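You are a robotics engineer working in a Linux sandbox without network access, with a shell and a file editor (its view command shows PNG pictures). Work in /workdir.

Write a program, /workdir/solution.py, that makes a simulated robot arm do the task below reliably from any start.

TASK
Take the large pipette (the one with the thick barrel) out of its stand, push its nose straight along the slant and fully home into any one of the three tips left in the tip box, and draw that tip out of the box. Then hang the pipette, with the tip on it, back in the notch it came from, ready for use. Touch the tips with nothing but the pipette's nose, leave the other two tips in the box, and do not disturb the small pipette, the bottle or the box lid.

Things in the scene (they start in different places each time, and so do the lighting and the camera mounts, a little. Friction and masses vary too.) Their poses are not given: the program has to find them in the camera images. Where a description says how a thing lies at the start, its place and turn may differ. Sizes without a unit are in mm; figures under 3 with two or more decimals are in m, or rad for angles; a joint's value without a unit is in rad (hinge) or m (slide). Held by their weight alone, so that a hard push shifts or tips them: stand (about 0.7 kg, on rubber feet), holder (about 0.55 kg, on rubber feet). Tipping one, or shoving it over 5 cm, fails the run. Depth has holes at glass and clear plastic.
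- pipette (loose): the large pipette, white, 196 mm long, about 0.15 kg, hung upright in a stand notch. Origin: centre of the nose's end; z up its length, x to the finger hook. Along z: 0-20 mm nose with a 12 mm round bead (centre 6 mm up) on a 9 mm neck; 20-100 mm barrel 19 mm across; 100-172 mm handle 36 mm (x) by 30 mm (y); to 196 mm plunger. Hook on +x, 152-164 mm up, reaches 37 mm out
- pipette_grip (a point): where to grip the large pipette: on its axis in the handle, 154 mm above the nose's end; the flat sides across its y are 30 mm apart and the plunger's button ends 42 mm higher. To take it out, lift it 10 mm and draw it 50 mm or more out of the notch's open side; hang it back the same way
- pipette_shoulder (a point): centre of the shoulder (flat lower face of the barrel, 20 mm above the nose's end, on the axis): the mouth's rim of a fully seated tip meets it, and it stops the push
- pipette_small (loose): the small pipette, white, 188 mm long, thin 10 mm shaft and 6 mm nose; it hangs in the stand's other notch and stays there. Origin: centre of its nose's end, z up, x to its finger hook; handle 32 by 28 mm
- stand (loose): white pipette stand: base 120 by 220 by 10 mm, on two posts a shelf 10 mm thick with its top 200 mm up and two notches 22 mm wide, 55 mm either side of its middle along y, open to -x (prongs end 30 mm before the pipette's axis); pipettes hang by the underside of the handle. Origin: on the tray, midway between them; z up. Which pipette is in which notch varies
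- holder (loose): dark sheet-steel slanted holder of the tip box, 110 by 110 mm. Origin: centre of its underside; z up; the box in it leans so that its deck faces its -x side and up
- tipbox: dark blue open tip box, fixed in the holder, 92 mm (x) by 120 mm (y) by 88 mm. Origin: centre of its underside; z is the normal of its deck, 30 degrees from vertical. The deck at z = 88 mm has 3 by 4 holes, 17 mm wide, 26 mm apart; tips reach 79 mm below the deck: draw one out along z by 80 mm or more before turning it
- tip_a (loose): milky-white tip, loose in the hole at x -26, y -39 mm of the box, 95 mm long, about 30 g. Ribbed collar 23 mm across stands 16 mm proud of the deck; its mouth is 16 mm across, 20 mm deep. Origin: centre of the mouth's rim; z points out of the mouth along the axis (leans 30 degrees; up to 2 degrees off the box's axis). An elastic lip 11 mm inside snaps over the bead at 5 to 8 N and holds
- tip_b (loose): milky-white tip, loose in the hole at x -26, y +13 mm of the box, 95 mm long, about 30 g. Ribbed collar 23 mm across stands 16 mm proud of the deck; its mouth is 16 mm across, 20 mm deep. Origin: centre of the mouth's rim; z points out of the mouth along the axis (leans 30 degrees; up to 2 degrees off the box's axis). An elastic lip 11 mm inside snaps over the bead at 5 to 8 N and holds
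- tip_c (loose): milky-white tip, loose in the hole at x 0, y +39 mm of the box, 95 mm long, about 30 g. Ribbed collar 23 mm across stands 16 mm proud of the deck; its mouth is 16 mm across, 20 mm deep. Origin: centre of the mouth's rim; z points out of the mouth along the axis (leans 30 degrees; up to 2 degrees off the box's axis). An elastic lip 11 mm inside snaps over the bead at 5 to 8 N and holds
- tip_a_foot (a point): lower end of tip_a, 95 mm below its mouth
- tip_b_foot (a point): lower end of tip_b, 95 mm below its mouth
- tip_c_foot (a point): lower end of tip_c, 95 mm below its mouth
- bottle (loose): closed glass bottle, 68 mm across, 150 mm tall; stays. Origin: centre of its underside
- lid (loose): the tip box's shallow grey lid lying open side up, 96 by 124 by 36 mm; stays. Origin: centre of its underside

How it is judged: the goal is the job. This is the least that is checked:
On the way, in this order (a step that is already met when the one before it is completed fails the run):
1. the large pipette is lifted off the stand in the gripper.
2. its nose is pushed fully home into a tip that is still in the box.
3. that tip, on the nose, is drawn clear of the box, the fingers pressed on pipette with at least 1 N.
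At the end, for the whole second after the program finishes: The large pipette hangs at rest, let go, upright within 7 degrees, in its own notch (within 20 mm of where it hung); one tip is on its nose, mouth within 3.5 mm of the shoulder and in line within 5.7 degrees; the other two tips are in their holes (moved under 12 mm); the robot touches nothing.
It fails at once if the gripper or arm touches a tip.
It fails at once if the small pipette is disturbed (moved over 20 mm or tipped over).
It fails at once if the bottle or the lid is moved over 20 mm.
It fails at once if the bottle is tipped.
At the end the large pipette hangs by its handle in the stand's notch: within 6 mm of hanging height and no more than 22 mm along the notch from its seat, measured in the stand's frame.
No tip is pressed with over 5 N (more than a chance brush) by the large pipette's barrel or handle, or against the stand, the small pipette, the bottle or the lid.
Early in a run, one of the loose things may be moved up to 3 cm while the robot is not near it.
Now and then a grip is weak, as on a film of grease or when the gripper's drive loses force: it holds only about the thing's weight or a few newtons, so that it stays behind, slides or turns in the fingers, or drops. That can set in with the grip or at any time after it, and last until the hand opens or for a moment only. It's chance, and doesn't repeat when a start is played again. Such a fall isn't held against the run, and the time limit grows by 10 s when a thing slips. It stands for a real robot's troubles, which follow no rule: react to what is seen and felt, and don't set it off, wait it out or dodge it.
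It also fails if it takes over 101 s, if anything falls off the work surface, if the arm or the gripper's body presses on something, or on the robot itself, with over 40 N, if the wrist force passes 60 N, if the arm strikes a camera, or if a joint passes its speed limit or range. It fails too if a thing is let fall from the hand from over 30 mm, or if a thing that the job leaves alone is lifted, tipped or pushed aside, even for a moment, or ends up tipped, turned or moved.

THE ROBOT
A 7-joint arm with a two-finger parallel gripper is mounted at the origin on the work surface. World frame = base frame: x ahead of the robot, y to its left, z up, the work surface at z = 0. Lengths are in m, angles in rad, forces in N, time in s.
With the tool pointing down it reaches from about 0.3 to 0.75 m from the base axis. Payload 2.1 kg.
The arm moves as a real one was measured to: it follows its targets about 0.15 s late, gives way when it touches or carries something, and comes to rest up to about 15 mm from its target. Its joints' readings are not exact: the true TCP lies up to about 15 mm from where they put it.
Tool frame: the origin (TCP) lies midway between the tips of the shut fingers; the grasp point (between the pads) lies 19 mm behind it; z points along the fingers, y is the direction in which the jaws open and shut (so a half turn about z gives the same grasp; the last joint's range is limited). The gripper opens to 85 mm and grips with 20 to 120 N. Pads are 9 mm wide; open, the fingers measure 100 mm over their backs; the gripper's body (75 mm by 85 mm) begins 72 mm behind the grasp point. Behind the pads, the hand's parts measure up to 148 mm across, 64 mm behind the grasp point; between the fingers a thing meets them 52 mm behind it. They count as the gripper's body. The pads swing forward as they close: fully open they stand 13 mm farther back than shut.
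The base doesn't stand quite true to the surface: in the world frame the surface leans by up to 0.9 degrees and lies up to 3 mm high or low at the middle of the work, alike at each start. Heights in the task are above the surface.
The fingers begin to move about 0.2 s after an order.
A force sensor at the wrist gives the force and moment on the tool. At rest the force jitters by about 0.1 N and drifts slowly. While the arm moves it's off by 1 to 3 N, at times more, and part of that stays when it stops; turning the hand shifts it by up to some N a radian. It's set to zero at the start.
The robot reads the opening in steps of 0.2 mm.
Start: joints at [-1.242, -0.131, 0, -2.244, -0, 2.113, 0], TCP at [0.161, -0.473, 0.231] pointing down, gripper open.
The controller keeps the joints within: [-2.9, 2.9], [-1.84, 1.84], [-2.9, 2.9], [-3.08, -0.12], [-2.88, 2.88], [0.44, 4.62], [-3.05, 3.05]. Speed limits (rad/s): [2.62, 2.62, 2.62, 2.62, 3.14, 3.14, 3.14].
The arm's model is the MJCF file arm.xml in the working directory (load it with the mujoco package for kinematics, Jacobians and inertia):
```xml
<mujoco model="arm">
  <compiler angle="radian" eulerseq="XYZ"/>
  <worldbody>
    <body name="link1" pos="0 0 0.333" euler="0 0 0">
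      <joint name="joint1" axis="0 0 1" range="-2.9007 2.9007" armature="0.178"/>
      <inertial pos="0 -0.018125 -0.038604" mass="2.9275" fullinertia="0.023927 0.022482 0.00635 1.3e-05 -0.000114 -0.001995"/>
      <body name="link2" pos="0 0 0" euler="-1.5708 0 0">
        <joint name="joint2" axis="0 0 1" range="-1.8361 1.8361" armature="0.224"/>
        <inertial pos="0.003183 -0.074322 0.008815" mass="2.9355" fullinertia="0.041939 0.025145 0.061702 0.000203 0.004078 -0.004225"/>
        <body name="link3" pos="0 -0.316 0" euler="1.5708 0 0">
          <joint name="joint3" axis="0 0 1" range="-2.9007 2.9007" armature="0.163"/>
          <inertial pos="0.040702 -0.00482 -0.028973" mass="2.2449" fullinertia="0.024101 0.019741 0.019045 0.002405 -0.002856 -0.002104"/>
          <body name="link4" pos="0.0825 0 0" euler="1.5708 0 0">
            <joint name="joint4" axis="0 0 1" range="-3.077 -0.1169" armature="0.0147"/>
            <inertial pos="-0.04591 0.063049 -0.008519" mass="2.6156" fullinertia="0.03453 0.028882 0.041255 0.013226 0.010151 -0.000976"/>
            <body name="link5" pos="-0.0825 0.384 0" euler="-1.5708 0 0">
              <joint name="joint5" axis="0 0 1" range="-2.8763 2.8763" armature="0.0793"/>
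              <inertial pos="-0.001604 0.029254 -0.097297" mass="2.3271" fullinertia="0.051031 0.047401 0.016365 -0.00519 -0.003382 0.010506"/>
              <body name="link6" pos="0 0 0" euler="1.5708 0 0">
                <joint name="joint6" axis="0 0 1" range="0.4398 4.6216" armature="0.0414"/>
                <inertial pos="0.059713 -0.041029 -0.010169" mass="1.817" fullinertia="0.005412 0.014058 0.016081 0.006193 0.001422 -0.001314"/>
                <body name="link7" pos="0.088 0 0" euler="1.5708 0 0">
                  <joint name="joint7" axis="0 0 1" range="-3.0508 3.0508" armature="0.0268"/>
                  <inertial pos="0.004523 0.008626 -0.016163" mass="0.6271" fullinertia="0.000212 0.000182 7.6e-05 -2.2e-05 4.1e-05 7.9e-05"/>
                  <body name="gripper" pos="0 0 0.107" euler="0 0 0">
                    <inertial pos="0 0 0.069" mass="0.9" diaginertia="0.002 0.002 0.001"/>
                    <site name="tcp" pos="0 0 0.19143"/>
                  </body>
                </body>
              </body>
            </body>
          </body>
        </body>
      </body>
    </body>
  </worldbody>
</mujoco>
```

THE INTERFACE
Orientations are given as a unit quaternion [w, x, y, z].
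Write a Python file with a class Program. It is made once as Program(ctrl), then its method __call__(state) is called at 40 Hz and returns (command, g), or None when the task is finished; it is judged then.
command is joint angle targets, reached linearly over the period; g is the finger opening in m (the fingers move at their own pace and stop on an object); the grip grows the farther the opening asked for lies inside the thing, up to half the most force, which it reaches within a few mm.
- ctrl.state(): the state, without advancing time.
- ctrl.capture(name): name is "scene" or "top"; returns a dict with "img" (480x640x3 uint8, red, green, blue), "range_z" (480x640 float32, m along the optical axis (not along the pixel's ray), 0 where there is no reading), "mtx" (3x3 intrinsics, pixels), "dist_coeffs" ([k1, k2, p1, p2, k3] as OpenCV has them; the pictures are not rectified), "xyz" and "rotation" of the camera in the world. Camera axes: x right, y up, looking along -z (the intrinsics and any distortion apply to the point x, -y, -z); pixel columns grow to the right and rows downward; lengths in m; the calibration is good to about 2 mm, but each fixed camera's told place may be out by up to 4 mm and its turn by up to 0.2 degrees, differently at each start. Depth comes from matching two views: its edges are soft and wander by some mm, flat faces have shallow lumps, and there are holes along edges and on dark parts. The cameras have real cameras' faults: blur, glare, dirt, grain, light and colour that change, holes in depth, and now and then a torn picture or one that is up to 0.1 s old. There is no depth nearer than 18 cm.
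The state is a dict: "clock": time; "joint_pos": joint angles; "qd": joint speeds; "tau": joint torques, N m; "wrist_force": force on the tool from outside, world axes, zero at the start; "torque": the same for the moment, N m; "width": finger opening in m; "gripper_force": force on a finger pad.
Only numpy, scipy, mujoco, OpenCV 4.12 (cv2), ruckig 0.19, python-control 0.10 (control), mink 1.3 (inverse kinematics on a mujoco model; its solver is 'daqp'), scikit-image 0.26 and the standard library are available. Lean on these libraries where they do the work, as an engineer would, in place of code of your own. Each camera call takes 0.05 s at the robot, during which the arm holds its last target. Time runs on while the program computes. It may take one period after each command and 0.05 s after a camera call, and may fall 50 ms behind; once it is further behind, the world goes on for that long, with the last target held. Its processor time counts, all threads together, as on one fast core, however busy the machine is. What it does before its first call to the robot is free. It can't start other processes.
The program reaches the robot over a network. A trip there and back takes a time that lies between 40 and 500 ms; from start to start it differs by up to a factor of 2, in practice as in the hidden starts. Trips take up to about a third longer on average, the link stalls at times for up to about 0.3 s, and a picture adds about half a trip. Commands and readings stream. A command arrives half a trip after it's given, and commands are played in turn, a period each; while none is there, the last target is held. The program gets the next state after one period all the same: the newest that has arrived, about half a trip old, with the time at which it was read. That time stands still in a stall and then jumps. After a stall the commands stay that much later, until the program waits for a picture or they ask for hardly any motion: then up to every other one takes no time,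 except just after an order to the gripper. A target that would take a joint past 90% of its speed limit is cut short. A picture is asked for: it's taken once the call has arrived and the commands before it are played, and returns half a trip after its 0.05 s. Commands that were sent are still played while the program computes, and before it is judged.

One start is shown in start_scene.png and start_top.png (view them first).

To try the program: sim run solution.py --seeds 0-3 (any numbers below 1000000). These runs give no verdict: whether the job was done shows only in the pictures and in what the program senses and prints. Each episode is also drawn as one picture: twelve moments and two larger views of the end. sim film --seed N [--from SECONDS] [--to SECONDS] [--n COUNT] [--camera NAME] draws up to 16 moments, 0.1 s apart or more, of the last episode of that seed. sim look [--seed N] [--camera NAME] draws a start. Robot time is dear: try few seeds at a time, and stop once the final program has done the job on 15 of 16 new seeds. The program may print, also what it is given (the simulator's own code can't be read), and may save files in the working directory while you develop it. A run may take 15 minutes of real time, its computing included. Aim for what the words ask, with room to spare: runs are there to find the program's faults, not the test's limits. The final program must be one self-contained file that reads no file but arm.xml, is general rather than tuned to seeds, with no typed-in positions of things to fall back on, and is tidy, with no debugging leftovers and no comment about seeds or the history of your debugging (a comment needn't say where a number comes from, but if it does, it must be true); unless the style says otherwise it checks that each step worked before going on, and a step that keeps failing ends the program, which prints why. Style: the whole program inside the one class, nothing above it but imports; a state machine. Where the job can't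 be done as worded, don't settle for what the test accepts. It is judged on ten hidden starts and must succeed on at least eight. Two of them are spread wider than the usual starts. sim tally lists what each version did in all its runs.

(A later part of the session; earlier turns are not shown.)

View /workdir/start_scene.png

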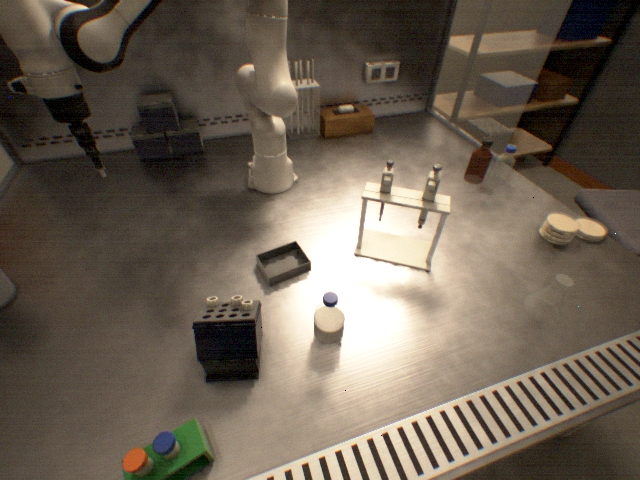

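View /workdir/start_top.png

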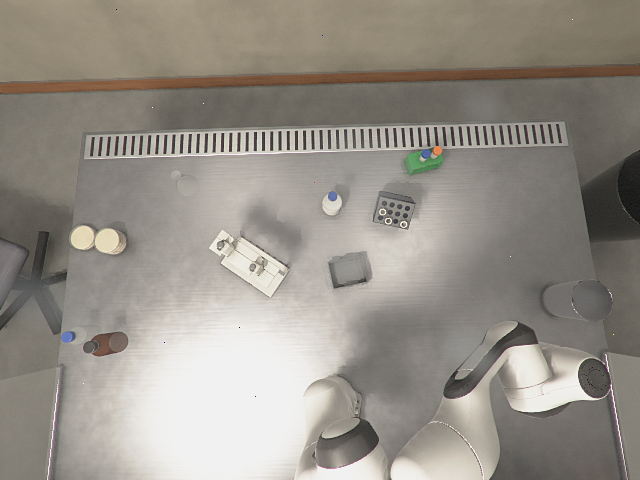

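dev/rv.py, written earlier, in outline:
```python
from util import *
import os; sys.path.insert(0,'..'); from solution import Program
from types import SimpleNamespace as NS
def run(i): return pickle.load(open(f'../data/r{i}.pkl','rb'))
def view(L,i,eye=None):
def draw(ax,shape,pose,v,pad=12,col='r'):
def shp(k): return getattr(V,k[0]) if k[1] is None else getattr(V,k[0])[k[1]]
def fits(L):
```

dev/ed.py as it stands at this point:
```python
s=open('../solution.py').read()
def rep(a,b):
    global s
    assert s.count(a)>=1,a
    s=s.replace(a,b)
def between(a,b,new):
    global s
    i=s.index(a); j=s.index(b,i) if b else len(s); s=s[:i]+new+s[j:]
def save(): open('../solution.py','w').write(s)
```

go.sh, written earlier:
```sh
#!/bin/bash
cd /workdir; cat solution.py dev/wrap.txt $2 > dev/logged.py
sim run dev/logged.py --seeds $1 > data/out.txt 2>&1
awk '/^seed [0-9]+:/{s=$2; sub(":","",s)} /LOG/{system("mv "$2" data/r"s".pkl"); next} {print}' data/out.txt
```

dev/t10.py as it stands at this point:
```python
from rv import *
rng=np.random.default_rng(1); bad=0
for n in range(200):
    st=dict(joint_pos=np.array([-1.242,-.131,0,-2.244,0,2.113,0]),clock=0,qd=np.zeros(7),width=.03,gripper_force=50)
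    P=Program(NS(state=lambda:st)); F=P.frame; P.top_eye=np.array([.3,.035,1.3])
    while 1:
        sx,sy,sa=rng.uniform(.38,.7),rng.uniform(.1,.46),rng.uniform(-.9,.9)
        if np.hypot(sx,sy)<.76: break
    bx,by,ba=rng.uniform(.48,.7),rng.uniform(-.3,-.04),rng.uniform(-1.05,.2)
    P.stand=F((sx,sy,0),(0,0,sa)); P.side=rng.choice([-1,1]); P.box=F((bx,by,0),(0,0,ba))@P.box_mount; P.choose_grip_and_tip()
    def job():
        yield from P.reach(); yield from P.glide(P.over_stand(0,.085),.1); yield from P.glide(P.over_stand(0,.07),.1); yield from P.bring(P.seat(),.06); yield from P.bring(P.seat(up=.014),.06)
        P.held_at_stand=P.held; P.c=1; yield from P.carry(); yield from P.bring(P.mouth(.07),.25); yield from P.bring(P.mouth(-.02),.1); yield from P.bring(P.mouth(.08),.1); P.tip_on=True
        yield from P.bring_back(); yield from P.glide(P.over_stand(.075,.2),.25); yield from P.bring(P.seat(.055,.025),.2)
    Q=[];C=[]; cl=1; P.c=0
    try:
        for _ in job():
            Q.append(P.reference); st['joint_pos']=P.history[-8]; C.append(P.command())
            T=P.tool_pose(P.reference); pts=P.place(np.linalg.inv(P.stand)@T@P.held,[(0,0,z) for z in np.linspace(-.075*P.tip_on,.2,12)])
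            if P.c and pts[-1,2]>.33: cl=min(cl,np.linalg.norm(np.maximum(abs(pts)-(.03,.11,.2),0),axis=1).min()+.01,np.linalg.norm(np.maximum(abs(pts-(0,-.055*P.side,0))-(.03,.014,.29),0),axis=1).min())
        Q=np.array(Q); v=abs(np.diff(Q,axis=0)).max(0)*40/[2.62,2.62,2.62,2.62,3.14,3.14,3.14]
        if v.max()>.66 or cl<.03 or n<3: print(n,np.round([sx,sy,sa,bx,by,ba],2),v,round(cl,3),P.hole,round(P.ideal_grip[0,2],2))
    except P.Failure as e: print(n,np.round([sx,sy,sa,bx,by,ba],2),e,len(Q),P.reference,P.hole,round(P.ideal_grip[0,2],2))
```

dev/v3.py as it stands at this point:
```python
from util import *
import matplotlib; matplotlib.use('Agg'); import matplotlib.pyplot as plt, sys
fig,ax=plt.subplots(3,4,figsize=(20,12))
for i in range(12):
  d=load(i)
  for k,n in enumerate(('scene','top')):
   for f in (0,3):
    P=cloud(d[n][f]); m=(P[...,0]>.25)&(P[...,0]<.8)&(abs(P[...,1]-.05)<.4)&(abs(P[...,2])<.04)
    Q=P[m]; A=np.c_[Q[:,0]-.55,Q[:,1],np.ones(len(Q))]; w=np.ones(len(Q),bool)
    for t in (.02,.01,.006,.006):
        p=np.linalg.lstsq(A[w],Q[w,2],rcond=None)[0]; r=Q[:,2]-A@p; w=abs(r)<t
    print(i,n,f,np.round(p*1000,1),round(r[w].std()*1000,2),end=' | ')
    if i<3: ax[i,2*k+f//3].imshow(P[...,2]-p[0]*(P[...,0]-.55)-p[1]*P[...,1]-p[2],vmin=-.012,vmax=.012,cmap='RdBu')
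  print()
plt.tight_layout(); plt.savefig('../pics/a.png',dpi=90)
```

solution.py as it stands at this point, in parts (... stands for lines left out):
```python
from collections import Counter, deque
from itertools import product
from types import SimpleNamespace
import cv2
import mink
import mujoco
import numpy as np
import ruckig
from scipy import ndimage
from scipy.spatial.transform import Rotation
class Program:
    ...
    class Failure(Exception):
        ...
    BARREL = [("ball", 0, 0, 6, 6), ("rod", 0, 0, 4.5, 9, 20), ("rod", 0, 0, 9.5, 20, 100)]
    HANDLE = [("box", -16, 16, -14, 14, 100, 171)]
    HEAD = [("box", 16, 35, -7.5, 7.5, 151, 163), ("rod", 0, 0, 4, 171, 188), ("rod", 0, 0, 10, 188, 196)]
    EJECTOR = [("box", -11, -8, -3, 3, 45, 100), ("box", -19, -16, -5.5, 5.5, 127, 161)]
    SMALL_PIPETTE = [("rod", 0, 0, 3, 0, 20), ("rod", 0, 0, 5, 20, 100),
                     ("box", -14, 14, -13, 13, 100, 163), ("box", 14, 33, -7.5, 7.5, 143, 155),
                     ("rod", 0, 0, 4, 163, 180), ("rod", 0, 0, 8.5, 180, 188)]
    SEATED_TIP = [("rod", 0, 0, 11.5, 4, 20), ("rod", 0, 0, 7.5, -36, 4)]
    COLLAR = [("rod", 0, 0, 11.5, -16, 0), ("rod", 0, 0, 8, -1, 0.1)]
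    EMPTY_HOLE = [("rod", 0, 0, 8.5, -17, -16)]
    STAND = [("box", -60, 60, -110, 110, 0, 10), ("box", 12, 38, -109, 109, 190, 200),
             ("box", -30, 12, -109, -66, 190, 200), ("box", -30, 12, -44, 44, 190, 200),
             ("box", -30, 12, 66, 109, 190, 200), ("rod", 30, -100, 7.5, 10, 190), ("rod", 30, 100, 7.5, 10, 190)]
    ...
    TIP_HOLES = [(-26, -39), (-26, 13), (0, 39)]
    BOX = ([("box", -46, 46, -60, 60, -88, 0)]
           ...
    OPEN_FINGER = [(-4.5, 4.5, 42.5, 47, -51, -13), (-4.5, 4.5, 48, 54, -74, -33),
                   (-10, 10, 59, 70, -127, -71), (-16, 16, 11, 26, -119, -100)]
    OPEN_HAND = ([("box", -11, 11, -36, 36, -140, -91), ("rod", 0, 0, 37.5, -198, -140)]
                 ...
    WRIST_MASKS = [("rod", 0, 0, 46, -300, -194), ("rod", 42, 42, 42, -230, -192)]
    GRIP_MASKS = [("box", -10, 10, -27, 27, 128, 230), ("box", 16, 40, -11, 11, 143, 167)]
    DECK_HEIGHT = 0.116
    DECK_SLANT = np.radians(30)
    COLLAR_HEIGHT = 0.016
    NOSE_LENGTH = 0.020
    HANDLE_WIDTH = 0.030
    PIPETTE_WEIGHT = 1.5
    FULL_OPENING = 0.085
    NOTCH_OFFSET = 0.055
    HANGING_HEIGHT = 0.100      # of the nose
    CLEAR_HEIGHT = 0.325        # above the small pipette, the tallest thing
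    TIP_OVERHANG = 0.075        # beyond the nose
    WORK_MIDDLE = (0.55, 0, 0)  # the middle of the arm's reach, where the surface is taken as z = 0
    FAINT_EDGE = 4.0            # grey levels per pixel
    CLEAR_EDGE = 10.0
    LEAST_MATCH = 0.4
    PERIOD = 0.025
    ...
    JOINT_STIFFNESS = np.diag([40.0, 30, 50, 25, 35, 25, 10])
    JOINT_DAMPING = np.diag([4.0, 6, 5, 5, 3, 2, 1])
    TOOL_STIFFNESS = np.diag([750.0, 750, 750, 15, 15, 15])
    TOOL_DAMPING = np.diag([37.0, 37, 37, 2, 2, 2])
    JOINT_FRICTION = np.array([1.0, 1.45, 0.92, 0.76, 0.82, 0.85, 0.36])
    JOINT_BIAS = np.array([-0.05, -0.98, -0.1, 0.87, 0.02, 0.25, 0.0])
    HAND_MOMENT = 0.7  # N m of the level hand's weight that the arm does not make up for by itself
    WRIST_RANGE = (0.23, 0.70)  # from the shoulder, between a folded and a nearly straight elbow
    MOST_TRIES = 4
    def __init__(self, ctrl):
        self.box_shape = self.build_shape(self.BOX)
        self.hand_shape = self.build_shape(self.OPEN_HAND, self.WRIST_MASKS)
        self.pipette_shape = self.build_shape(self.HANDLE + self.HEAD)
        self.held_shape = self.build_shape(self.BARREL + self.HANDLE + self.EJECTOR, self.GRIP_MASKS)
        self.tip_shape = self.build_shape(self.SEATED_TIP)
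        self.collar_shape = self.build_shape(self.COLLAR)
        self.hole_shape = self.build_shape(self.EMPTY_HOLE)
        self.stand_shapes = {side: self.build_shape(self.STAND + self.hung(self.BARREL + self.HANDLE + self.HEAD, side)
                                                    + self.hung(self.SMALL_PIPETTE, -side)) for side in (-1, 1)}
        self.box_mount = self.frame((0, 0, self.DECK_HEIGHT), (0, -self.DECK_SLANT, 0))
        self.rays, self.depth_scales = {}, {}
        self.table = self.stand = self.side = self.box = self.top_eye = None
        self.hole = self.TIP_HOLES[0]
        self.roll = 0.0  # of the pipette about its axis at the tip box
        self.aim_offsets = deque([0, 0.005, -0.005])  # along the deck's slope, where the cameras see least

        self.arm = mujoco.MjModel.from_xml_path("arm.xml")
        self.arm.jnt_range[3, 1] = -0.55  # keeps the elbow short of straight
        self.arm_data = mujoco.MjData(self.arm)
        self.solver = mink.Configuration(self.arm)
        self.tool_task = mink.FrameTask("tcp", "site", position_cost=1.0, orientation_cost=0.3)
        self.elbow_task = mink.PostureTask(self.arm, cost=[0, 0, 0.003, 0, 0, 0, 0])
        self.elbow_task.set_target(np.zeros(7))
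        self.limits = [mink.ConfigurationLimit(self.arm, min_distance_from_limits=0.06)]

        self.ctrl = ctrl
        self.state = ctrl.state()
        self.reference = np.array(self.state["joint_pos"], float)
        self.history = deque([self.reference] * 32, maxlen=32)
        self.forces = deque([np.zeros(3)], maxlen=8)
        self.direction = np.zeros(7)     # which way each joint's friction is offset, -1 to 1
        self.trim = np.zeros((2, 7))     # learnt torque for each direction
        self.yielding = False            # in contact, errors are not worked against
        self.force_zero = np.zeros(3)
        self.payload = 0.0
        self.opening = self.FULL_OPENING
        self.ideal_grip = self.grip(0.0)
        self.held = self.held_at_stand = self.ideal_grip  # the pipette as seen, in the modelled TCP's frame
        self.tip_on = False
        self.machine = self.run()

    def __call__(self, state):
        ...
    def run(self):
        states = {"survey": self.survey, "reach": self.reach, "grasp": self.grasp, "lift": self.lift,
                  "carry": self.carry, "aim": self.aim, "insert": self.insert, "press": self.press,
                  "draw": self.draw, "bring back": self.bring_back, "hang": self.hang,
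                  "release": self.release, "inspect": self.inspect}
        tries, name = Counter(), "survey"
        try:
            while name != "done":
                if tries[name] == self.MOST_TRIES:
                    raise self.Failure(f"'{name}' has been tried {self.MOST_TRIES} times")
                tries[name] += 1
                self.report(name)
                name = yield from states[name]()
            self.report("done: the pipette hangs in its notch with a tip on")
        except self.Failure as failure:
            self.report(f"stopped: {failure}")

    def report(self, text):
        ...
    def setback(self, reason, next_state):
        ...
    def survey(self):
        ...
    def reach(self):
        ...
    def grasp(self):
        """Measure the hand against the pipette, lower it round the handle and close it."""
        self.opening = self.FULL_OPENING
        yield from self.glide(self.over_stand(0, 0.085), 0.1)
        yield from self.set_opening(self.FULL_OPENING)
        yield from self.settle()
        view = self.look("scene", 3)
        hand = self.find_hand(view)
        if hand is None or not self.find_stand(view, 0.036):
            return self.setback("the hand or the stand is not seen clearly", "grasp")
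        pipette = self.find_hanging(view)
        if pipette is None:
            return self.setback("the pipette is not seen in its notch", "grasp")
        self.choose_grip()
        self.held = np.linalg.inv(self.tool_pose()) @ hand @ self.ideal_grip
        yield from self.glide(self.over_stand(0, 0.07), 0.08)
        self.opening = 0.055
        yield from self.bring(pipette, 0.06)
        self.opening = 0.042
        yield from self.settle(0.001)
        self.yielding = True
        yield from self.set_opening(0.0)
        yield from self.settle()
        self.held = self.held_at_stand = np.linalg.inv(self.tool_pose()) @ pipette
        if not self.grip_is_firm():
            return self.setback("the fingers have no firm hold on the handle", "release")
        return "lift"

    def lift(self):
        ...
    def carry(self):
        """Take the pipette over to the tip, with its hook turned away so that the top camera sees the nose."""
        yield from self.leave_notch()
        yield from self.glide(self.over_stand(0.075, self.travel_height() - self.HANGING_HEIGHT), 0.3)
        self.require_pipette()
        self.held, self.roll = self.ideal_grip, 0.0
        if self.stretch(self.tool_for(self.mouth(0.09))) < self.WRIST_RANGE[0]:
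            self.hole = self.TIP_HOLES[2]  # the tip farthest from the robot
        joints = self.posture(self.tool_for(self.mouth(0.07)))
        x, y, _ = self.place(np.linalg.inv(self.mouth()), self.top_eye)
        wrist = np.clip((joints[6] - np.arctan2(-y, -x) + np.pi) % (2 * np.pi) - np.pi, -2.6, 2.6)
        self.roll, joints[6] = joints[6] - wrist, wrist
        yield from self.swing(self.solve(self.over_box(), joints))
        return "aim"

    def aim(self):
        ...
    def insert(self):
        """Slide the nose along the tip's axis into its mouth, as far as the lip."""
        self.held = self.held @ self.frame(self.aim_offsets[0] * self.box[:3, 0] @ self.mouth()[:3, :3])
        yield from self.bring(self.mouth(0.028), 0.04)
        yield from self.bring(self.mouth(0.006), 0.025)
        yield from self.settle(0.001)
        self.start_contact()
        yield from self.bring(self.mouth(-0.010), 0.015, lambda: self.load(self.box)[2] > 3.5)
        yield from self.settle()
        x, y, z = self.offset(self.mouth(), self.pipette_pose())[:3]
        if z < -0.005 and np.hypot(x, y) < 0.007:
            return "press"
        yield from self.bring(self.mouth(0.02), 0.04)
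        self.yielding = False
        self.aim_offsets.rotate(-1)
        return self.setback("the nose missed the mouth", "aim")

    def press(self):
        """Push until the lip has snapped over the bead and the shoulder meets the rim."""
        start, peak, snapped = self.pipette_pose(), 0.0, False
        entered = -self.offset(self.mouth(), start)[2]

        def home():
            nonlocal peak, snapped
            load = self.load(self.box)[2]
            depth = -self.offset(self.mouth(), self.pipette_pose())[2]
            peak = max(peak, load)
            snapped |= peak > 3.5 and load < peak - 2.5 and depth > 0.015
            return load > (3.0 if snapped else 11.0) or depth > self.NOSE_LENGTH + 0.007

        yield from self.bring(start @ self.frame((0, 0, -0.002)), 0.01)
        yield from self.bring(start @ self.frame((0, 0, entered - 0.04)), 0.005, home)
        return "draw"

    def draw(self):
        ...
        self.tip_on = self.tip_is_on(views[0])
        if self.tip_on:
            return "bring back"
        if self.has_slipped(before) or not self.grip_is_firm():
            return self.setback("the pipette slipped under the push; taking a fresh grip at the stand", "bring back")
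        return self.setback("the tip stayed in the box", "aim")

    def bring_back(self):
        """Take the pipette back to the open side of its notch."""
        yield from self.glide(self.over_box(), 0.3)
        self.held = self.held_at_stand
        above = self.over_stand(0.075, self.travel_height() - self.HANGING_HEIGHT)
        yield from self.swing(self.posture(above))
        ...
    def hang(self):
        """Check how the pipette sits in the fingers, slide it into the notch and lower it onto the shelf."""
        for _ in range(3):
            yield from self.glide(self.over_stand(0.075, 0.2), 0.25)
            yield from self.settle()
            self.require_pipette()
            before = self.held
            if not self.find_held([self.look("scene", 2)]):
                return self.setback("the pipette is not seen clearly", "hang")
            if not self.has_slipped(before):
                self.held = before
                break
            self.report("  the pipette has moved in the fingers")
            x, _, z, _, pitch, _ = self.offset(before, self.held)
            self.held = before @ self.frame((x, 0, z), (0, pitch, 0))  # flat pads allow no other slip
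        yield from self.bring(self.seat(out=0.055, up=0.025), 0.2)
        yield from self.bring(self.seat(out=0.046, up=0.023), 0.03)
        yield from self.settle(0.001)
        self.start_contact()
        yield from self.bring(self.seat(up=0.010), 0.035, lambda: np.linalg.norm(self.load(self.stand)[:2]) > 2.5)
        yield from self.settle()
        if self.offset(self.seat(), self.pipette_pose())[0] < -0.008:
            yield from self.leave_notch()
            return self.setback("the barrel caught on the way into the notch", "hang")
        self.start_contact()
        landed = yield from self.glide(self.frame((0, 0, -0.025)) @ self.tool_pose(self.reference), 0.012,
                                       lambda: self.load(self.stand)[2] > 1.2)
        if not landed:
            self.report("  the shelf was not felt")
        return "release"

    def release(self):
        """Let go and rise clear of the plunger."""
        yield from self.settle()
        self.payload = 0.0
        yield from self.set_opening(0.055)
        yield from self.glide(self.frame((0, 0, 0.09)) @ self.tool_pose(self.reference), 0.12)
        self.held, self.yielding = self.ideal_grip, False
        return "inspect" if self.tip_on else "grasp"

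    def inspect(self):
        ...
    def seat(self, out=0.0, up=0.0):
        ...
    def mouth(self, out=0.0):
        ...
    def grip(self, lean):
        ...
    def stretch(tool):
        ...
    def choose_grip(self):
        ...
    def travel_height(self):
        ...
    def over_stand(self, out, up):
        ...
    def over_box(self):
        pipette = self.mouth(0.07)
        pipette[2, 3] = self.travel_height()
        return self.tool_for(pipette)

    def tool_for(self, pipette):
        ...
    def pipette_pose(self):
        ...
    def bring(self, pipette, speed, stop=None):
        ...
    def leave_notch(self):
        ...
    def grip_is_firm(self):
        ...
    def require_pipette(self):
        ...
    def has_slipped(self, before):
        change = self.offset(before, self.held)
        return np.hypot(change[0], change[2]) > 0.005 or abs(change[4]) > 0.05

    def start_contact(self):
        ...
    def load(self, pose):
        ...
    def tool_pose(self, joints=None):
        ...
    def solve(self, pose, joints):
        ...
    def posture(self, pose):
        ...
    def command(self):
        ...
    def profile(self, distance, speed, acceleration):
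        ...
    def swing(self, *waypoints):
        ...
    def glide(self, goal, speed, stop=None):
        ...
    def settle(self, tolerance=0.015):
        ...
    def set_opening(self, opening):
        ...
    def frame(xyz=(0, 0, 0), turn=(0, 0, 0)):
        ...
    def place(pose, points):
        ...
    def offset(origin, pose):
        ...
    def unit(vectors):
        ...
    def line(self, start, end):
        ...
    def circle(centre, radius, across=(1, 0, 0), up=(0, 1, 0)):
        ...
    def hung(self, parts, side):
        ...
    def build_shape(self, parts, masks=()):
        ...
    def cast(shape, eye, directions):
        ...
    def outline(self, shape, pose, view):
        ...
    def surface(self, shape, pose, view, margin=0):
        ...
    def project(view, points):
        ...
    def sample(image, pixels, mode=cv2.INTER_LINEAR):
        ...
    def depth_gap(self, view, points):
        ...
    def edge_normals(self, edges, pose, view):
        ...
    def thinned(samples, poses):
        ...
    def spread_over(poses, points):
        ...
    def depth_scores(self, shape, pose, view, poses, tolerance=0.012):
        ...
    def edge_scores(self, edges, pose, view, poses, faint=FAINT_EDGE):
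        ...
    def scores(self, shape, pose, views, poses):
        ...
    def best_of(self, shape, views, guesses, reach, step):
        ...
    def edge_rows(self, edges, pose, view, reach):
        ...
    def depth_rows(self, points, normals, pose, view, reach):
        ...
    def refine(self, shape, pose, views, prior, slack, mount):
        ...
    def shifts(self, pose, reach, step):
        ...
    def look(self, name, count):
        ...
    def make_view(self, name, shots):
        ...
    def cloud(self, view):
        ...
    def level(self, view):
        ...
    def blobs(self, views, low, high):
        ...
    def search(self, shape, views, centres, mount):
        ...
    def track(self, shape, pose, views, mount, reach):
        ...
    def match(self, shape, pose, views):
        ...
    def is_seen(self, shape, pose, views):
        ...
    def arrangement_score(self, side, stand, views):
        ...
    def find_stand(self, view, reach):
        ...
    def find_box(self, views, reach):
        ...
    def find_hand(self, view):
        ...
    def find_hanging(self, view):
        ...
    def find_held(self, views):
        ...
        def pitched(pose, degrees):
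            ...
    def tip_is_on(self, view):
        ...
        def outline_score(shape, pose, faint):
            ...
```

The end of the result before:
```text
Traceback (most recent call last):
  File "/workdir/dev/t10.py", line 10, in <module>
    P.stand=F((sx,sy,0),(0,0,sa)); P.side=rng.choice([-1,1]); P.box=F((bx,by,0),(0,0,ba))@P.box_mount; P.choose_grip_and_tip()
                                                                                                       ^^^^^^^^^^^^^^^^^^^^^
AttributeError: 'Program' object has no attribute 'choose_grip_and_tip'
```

```bash
cd /workdir/dev; sed -i 's/choose_grip_and_tip/choose_grip/' t10.py; OMP_NUM_THREADS=1 python t10.py | head -40
```

```text
0 [ 0.54  0.44 -0.64  0.69 -0.22 -0.52] [0.54  0.128 0.007 0.404 0.05  0.265 0.634] 0.036 (-26, -39) 0.0
1 [ 0.51  0.3  -0.85  0.65 -0.16 -0.64] [0.531 0.164 0.008 0.419 0.076 0.269 0.632] 0.036 (-26, -39) 0.0
2 [ 0.63  0.21 -0.08  0.51 -0.2  -0.8 ] [0.521 0.286 0.009 0.38  0.072 0.253 0.633] 0.036 (-26, -39) 0.0
6 [ 0.4   0.33  0.63  0.61 -0.23 -0.  ] [0.543 0.101 0.002 0.294 0.095 0.243 0.384] 0.027 (-26, -39) 0.0
43 [ 0.6   0.16 -0.86  0.49 -0.05 -0.24] [0.668 0.292 0.797 0.41  0.986 0.268 0.678] 0.036 (-26, -39) 0.0
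55 [ 0.49  0.3  -0.13  0.51 -0.05 -0.19] [0.536 0.335 0.757 0.363 0.95  0.241 0.634] 0.036 (-26, -39) 0.0
60 [ 0.45  0.22  0.08  0.57 -0.21  0.17] [0.532 0.093 0.008 0.297 0.126 0.243 0.264] 0.025 (-26, -39) 0.0
80 [ 0.39  0.4   0.78  0.68 -0.11 -0.21] [0.549 0.115 0.001 0.298 0.006 0.248 0.636] 0.029 (-26, -39) 0.0
89 [ 0.45  0.23 -0.21  0.53 -0.29 -0.09] [0.532 0.112 0.002 0.298 0.103 0.241 0.187] 0.029 (-26, -39) 0.0
102 [ 0.52  0.2   0.27  0.69 -0.09 -0.69] [0.528 0.093 0.008 0.299 0.128 0.24  0.633] 0.025 (-26, -39) 0.0
110 [ 0.52  0.14  0.08  0.62 -0.15 -0.96] [0.521 0.094 0.008 0.298 0.16  0.241 0.634] 0.025 (-26, -39) 0.0
111 [ 0.62  0.15  0.17  0.66 -0.25  0.09] [0.52  0.178 0.008 0.393 0.154 0.271 0.498] 0.028 (-26, -39) 0.0
120 [ 0.68  0.28 -0.8   0.66 -0.11  0.16] the space over the stand is out of reach 119 [ 0.6    0.608 -0.001 -0.932 -0.413  1.611  1.405] (-26, -39) 0.41
125 [ 0.46  0.2   0.43  0.67 -0.08 -0.59] [0.53  0.103 0.003 0.295 0.106 0.245 0.632] 0.024 (-26, -39) 0.0
137 [ 0.5   0.15 -0.08  0.7  -0.15 -0.33] [0.522 0.111 0.003 0.294 0.023 0.249 0.633] 0.025 (-26, -39) 0.0
158 [ 0.45  0.21 -0.07  0.66 -0.13 -1.  ] [0.532 0.086 0.009 0.3   0.153 0.242 0.634] 0.024 (-26, -39) 0.0
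170 [ 0.55  0.24 -0.03  0.63 -0.09 -0.99] [0.529 0.166 0.007 0.362 0.164 0.241 0.637] 0.028 (-26, -39) 0.0
172 [ 0.43  0.12  0.33  0.68 -0.09 -1.02] [0.525 0.21  0.008 0.309 0.218 0.25  0.586] 0.029 (-26, -39) 0.0
175 [ 0.44  0.23  0.14  0.62 -0.19 -0.12] [0.534 0.115 0.009 0.297 0.079 0.243 0.519] 0.025 (-26, -39) 0.0
192 [ 0.48  0.11  0.8   0.65 -0.2   0.04] [0.517 0.099 0.002 0.293 0.101 0.248 0.633] 0.028 (-26, -39) 0.0
```

```bash
cd /workdir/dev; sed -i 's/self.mouth(0.09))) < self.WRIST_RANGE/self.mouth(-0.04))) < self.WRIST_RANGE/' ../solution.py
cat > sm.py <<'E'
from rv import *
S=sys.argv[1:]; fig,ax=plt.subplots(len(S),3,figsize=(21,3.2*len(S)),squeeze=False)
for r,s in enumerate(S):
    L=run(s); G=L['log']
    print(s,' '.join('%s%.2f'%(f['key'][0][:2],V.match(shp(f['key']),f['X'],[view(L,*x) for x in f['views']])) for f in L['fits']))
    for f in L['fits']:
        if 'held' in f['key'][0]: print('   ',round(f['t']),(V.offset(f['tool']@f['held'],f['X'])*1000).round(1),end='')
    for k in('stand','box'):
        F=[f for f in L['fits'] if k in f['key'][0]]
        if len(F)>2: print('\n   ',k,(V.offset(F[0]['X'],F[1]['X'])*1000).round(1),(V.offset(F[1]['X'],F[-1]['X'])*1000).round(1),end='')
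    print()
    for c,names in enumerate((('grasp','lift','carry'),('insert','press','draw'),('hang','release'))):
        H=[g for g in G if g['nm'] in names]
        if not H: continue
        O=[g['box']@V.frame((-.026,-.039,.016)) if c==1 else g['stand']@V.frame((0,.055*g['side'],.1)) for g in H]
        p=np.array([V.offset(o,V.tool_pose(g['st']['joint_pos'])@g['held'])[:3] for o,g in zip(O,H)])*1000; k=p[:,2]<27
        if not k.any(): continue
        f=np.array([g['st']['wrist_force']@o[:3,:3] for o,g in zip(O,H)])[k]; t=np.array([g['st']['clock'] for g in H])[k]
        a=ax[r,c]; a.plot(t,f-np.median(f[:30],0),lw=.8); a.set_prop_cycle(None); a.plot(t,p[k]*(1,1,.5 if c==1 else 1),'--'); a.set_ylim(-12,12); a.grid(); a.set_title(s)
plt.tight_layout(); plt.savefig('../pics/a.png',dpi=90 if len(S)<6 else 70)
E
./go.sh 1,5,6,8; python sm.py 1 5 6 8
```

View /workdir/pics/a.png

```text
seed 1: ran (51.15 s, 3.59 s of it while the program computed)
  peaks (forces smoothed over 0.04 s; joint_speed as a share of its limit): {'wrist_N': 4.34, 'joint_speed': 0.64}
  printed:
      0.0 s  survey
      1.3 s  reach
      5.5 s  grasp
     12.6 s  lift
     14.0 s  carry
     18.4 s  aim
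     23.9 s  insert
     29.1 s  press
     31.4 s  draw
     34.9 s  bring back
     38.5 s  hang
     46.5 s  release
     48.7 s  inspect
     49.6 s  done: the pipette hangs in its notch with a tip on
seed 5: ran (53.3 s, 3.5 s of it while the program computed)
  peaks (forces smoothed over 0.04 s; joint_speed as a share of its limit): {'wrist_N': 4.03, 'joint_speed': 0.64}
  printed:
      0.0 s  survey
      1.2 s  reach
      5.5 s  grasp
     12.5 s  lift
     13.8 s  carry
     19.1 s  aim
     24.4 s  insert
     29.8 s  press
     31.9 s  draw
     35.2 s  bring back
     39.6 s  hang
     48.8 s  release
     50.9 s  inspect
     51.8 s  done: the pipette hangs in its notch with a tip on
seed 6: ran (52.51 s, 3.72 s of it while the program computed)
  peaks (forces smoothed over 0.04 s; joint_speed as a share of its limit): {'wrist_N': 4.12, 'joint_speed': 0.64}
  printed:
      0.0 s  survey
      1.1 s  reach
      5.6 s  grasp
     12.5 s  lift
     13.9 s  carry
     18.8 s  aim
     24.2 s  insert
     28.4 s  press
     31.0 s  draw
     34.6 s  bring back
     38.8 s  hang
     48.0 s  release
     50.1 s  inspect
     51.0 s  done: the pipette hangs in its notch with a tip on
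seed 8: ran (50.89 s, 3.45 s of it while the program computed)
  peaks (forces smoothed over 0.04 s; joint_speed as a share of its limit): {'wrist_N': 4.62, 'joint_speed': 0.64}
  printed:
      0.0 s  survey
      1.2 s  reach
      5.8 s  grasp
     12.3 s  lift
     13.7 s  carry
     18.2 s  aim
     23.4 s  insert
     27.6 s  press
     30.2 s  draw
     33.5 s  bring back
     37.3 s  hang
     46.4 s  release
     48.5 s  inspect
     49.4 s  done: the pipette hangs in its notch with a tip on
seed 1 drawn, picture: /workdir/pics/film_22_1.png
seed 5 drawn, picture: /workdir/pics/film_22_5.png
seed 6 drawn, picture: /workdir/pics/film_22_6.png
seed 8 drawn, picture: /workdir/pics/film_22_8.png
4 run
1 st0.72 bo0.84 ha0.65 st0.71 pi0.66 bo0.80 he0.73 bo0.81 he0.72 bo0.79 he0.71 he0.64 st0.69 pi0.66
    21 [ 10.6  -7.8   2.  -20.7 -25.8   1.1]    24 [ 0.6  0.2  0.5 -2.2 -0.1  5.5]    35 [ 1.2 -0.2 -0.2 -2.2 -6.6  5.3]    41 [0.7 3.6 0.6 4.9 7.3 5.3]
    stand [ 0.2 -0.7  0.2 -0.8 -0.5  0.3] [-0.1  0.7 -0.3 -1.1 -0.1 -0.7]
    box [-0.1 -0.1 -0.4  2.3  0.4  3.2] [ 0.3 -0.1  0.2 -0.4  0.2 -0.5]
5 st0.75 bo0.81 ha0.67 st0.76 pi0.61 bo0.75 he0.71 bo0.80 he0.75 bo0.77 he0.74 he0.66 st0.76 pi0.64
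    21 [ 12.   -9.5   5.8 -18.7 -24.   -6.7]    24 [  0.9   0.4   0.2  -7.  -11.6 -14.9]    35 [  2.6  -0.2  -0.7  -2.3 -14.6 -12. ]    42 [ 3.3  1.4 -2.1  0.7  3.8 -1. ]
    stand [-0.   0.   0.1  0.1  0.7  0.3] [ 0.3  0.   0.2 -0.3  1.  -2.3]
    box [-0.  -0.1  0.1  0.9 -0.1  2.3] [ 0.1  0.1  0.1 -1.2  0.1 -2.4]
6 st0.74 bo0.79 ha0.68 st0.73 pi0.74 bo0.81 he0.70 bo0.81 he0.75 bo0.79 he0.70 he0.66 st0.71 pi0.75
    21 [ 13.9  -8.7   3.8 -24.2 -20.7   0.2]    24 [  1.2   0.7   0.2   3.6 -12.2   6.1]    35 [ 1.5  0.5  0.2  3.7 -8.9  2.3]    41 [ 0.7  0.2  3.4  4.9 -3.3 -3.6]
    stand [ 0.2 -0.   0.1 -0.1  0.1  1.5] [ 0.3 -0.1  0.2 -0.7  0.7 -1.3]
    box [ 0.2  0.1  0.1 -0.  -0.6  0.1] [-0.3 -0.4 -0.1  0.8  0.1  1.4]
8 st0.70 bo0.82 ha0.70 st0.72 pi0.53 bo0.82 he0.74 bo0.82 he0.72 bo0.80 he0.73 he0.67 st0.72 pi0.55
    20 [ 10.1  -8.5  -0.5  -8.5 -10.1   2.5]    23 [-1.6 -0.8  0.5 -5.9  3.2  4.2]    34 [ 0.3 -1.1 -0.9 -3.   5.5  1.7]    39 [3.8 1.9 0.4 2.3 0.1 1.1]
    stand [ 0.1  0.5 -0.  -0.   0.2  1.6] [ 0.1 -0.1  0.2 -0.3  0.2 -0.3]
    box [-0.2 -0.3 -0.4  1.3 -0.1  2.2] [ 0.   0.1  0.2 -0.9 -0.1 -1.8]
```

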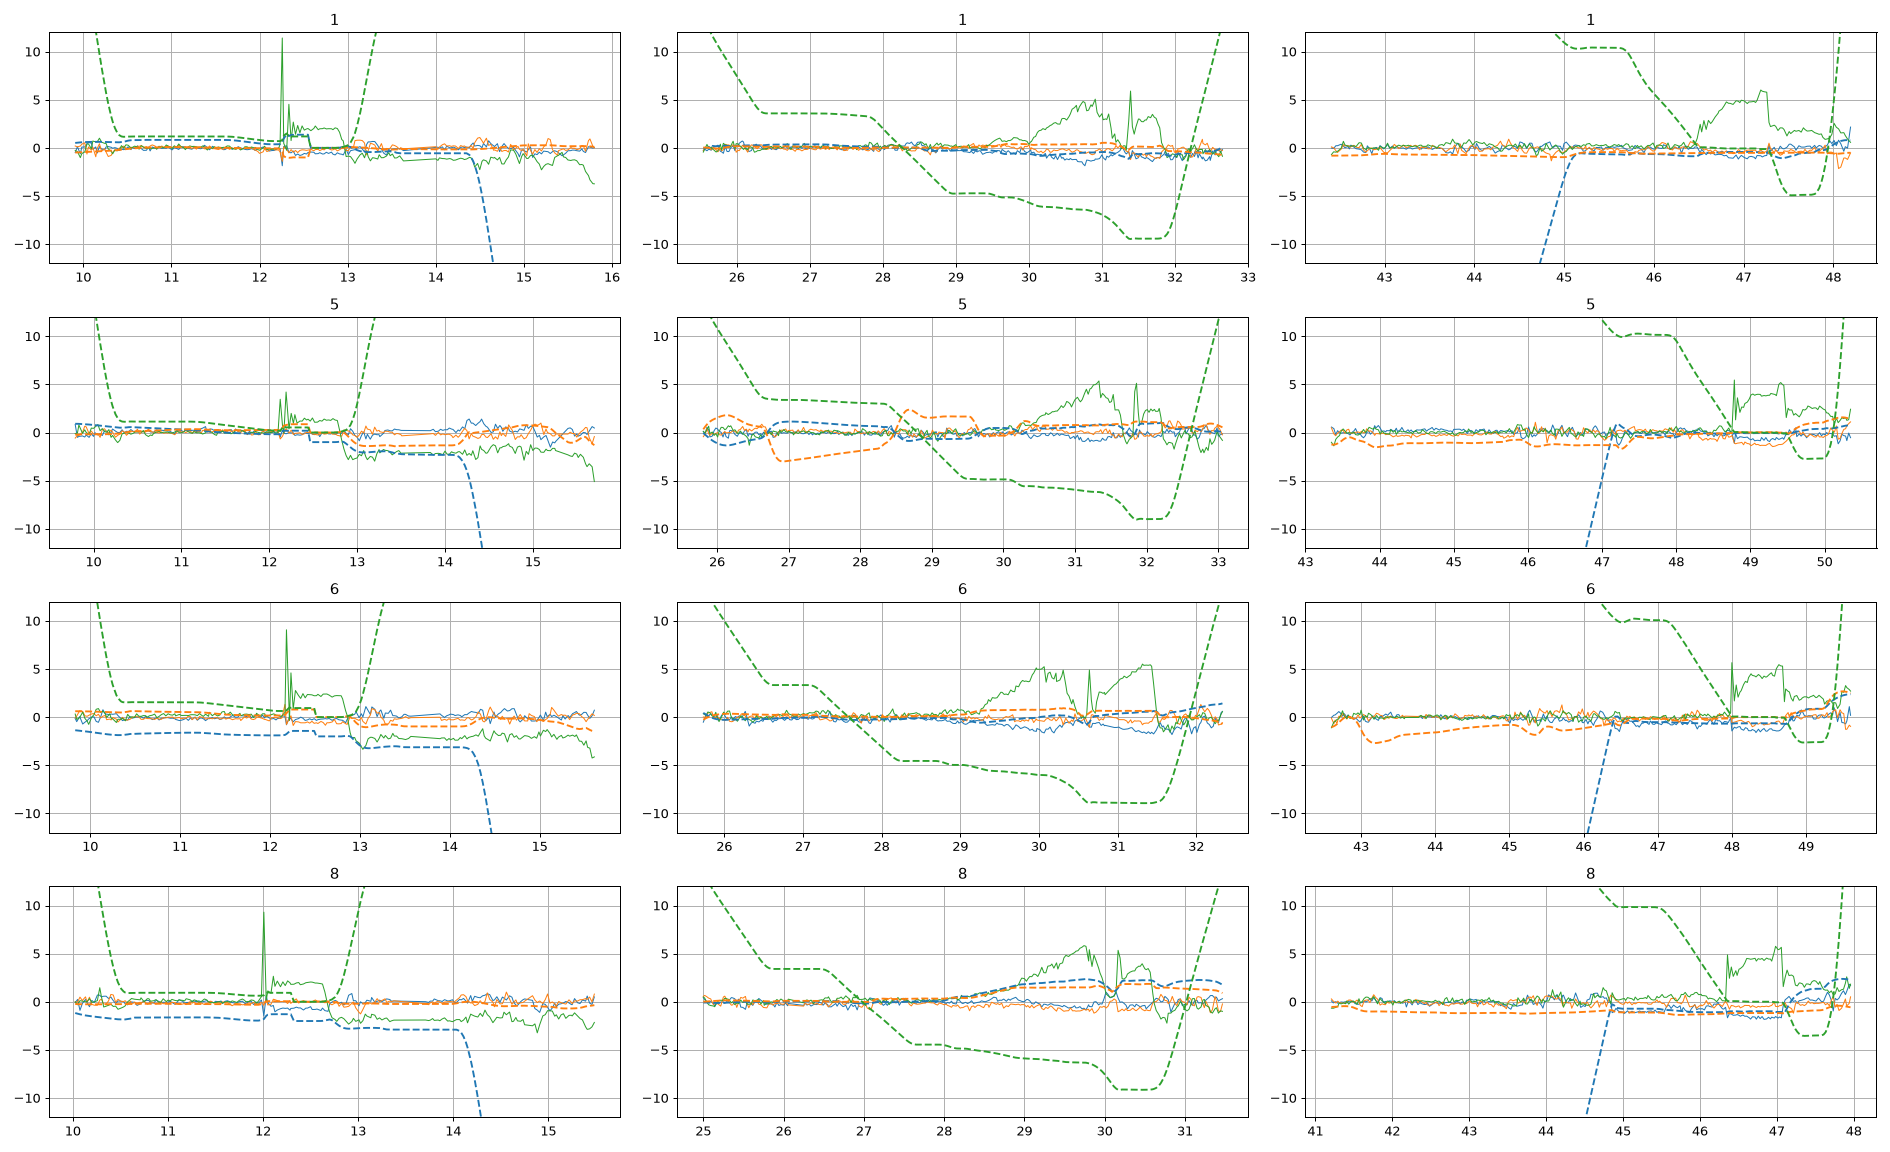

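```bash
cd /workdir/dev; python - <<'E'
from ed import *
rep("cost=[0, 0, 0.003, 0","cost=[0, 0, 1.0, 0")
between("        start, peak, snapped",'        return "draw"','''        start, depths, lip = self.pipette_pose(), deque(maxlen=4), np.inf
        entered = -self.offset(self.mouth(), start)[2]

        def is_over():
            nonlocal lip
            load = self.load(self.box)[2]
            depths.append(-self.offset(self.mouth(), self.pipette_pose())[2])
            if load > 3.5:
                lip = min(lip, depths[-1])
            has_snapped = depths[-1] > max(lip + 0.004, 0.015)
            is_home = has_snapped and load > 1.8 and depths[-1] - depths[0] < 0.0002
            return is_home or load > 11 or depths[-1] > self.NOSE_LENGTH + 0.007

        yield from self.bring(start @ self.frame((0, 0, -0.002)), 0.01)
        yield from self.bring(start @ self.frame((0, 0, entered - 0.04)), 0.005, is_over)
''')
rep('''        yield from self.settle()
        self.payload = 0.0
''','''        self.payload = 0.0
        yield from self.glide(self.tool_pose(), 0.03)  # takes the strain off, so that the hand does not spring
        yield from self.settle()
''')
rep("change[2]) > 0.005","change[2]) > 0.006")
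rep('''  # flat pads allow no other slip
''','''  # flat pads allow no other slip
            if abs(pitch) < 0.08:
                break
''')
rep('''        pipette[2, 3] = self.travel_height()
        return self.tool_for(pipette)''','''        pipette[2, 3] = self.travel_height()
        return pipette @ np.linalg.inv(self.ideal_grip)''')
rep("settle(0.001)","settle(0.0015)")
save()
E
cat > weak.txt <<'E'

Logged = Program
class Program(Logged):
    def __call__(s,st):
        if not hasattr(s,'used'): s.used=False; s.n=0; s.on=False
        real=st['gripper_force']; st=dict(st,real=real)
        if s.on and st['width']>.025: st['gripper_force']=58.
        r=super().__call__(st)
        if r is None or not s.L['looks']: return r
        x=round(s.L['looks'][0]['shots'][0]['xyz'][0],4)
        when,g,ticks={1.0244:('lift',.0305,9999),1.0384:('insert',.0298,9999),1.0329:('bring_back',.0302,2),1.0248:('aim',.0301,2)}[x]
        if not s.used and s.L['log'][-1]['nm']==when: s.used=s.on=True
        if s.on:
            s.n+=1
            if s.n%100==30: print('real force',real,st['width'])
            if r[1]>.035 or s.n>ticks: s.on=False
            else: return r[0],g
        return r
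E
./go.sh 7,9,10,11 dev/weak.txt; python sm.py 7 9 10 11
```

View /workdir/pics/a.png

```text
seed 7: ran (58.44 s, 3.77 s of it while the program computed)
  peaks (forces smoothed over 0.04 s; joint_speed as a share of its limit): {'wrist_N': 4.21, 'joint_speed': 0.61}
  printed:
      0.0 s  survey
      1.1 s  reach
      5.2 s  grasp
     11.0 s  lift
    real force 3.077681214781478 0.030576
     13.4 s    the pipette slips in the fingers
     13.4 s  release
     15.9 s  grasp
     21.4 s  lift
     22.7 s  carry
     27.0 s  aim
     32.2 s  insert
     36.4 s  press
     38.6 s  draw
     41.9 s  bring back
     45.4 s  hang
     53.5 s  release
     56.0 s  inspect
     56.9 s  done: the pipette hangs in its notch with a tip on
seed 9: ran (51.46 s, 3.64 s of it while the program computed)
  peaks (forces smoothed over 0.04 s; joint_speed as a share of its limit): {'wrist_N': 5.51, 'joint_speed': 0.64}
  printed:
      0.0 s  survey
      1.5 s  reach
      5.7 s  grasp
     11.9 s  lift
     13.4 s  carry
     17.9 s  aim
     23.7 s  insert
    real force 23.8761105410876 0.029952
    real force 23.89696397326503 0.029952
     28.0 s  press
    real force 23.77227272784438 0.029952
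     30.3 s  draw
    real force 23.764666913909025 0.029952
     33.9 s  bring back
    real force 23.780828042972075 0.029952
     37.7 s  hang
    real force 23.819031642370945 0.029952
    real force 23.82623023463168 0.029952
    real force 23.821039413720015 0.029952
     46.1 s  release
     48.8 s  inspect
     49.9 s  done: the pipette hangs in its notch with a tip on
seed 10: ran (52.53 s, 3.51 s of it while the program computed)
  peaks (forces smoothed over 0.04 s; joint_speed as a share of its limit): {'wrist_N': 4.89, 'joint_speed': 0.64}
  printed:
      0.0 s  survey
      1.6 s  reach
      5.6 s  grasp
     11.8 s  lift
     13.4 s  carry
     18.3 s  aim
     24.2 s  insert
     28.4 s  press
     31.1 s  draw
     34.9 s  bring back
     38.9 s  hang
     47.2 s  release
     49.9 s  inspect
     51.0 s  done: the pipette hangs in its notch with a tip on
seed 11: ran (50.18 s, 3.46 s of it while the program computed)
  peaks (forces smoothed over 0.04 s; joint_speed as a share of its limit): {'wrist_N': 4.34, 'joint_speed': 0.52}
  printed:
      0.0 s  survey
      1.6 s  reach
      5.6 s  grasp
     11.8 s  lift
     13.2 s  carry
     17.5 s  aim
     23.4 s  insert
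     27.5 s  press
     29.6 s  draw
     33.2 s  bring back
     36.7 s  hang
     44.9 s  release
     47.5 s  inspect
     48.6 s  done: the pipette hangs in its notch with a tip on
seed 7 drawn, picture: /workdir/pics/film_26_7.png
seed 9 drawn, picture: /workdir/pics/film_26_9.png
seed 10 drawn, picture: /workdir/pics/film_26_10.png
seed 11 drawn, picture: /workdir/pics/film_26_11.png
4 run
7 st0.72 bo0.82 ha0.59 st0.71 pi0.67 ha0.59 st0.71 pi0.66 bo0.82 he0.80 bo0.81 he0.80 bo0.78 he0.80 he0.73 st0.70 pi0.67
    29 [ -0.8  -9.1   3.6 -13.2   6.8   1.6]    32 [ 1.3 -0.   0.7 -2.8 -3.8 -2.7]    42 [-2.  -0.4 -1.1  0.2  6.7  5.9]    48 [ 0.5  4.1  3.1 17.1  7.9 -1.5]
    stand [ 0.   0.1  0.  -0.1 -0.9 -2.2] [-0.1  0.2 -0.1 -1.4  0.7  1.6]
    box [ 0.   0.1  0.  -2.4 -0.2 -4.4] [ 0.1  0.  -0.8  1.4  0.   2.4]
9 st0.71 bo0.82 ha0.66 st0.71 pi0.64 bo0.78 he0.69 bo0.80 he0.69 bo0.78 he0.71 he0.53 st0.71 pi0.67
    20 [ 16.7  -6.    5.1  -5.5 -29.1   2.1]    24 [-0.6 -0.3  1.8  0.2 -7.   7.7]    34 [ 0.9 -0.4 -1.3 -4.3 -3.5  5.1]    40 [-0.8  2.6  3.8 -5.  14.3  3.6]
    stand [ 0.1 -0.1  0.2 -0.9 -0.3  0. ] [-0.3  0.4 -0.3 -0.2  1.  -0.6]
    box [ 0.  -0.  -0.   0.3  0.1  0.5] [-0.2 -0.2 -0.2  0.8 -0.3  1.1]
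10 st0.76 bo0.83 ha0.69 st0.77 pi0.68 bo0.79 he0.69 bo0.81 he0.68 bo0.80 he0.70 he0.71 st0.76 pi0.67
    21 [ 14.6 -11.8   3.2 -14.2 -30.4  -0.8]    24 [-0.8  0.   0.7 -2.4 -6.5  2.9]    35 [ 2.3 -0.1 -1.1  1.6 -9.3  2.6]    41 [-0.8  2.6  1.5  6.2  2.4 -3.8]
    stand [-0.   0.1 -0.  -0.1 -0.8 -1. ] [-0.1  0.1 -0.1 -0.8  0.8  0.6]
    box [-0.  -0.1 -0.3  2.7  0.4  4.2] [-0.2 -0.4 -0.1 -0.7 -0.4 -0.6]
11 st0.71 bo0.80 ha0.65 st0.74 pi0.58 bo0.77 he0.78 bo0.79 he0.80 bo0.77 he0.76 he0.69 st0.73 pi0.59
    20 [  1.8  -5.6   2.4 -22.  -12.1 -15.1]    23 [  2.5   0.1   0.7  -2.  -10.7 -12.4]    33 [-1.2 -0.8 -0.6 -3.3  4.3 -8.6]    39 [-1.4  2.2  1.5 -9.5  2.1  2.3]
    stand [-0.2 -0.1 -0.2  0.3  0.  -3. ] [ 0.   0.2 -0.  -0.   0.  -0.4]
    box [-0.1  0.   0.2 -0.3 -0.1  0.7] [ 0.1 -0.1 -0.   0.4 -0.1  0.4]
```

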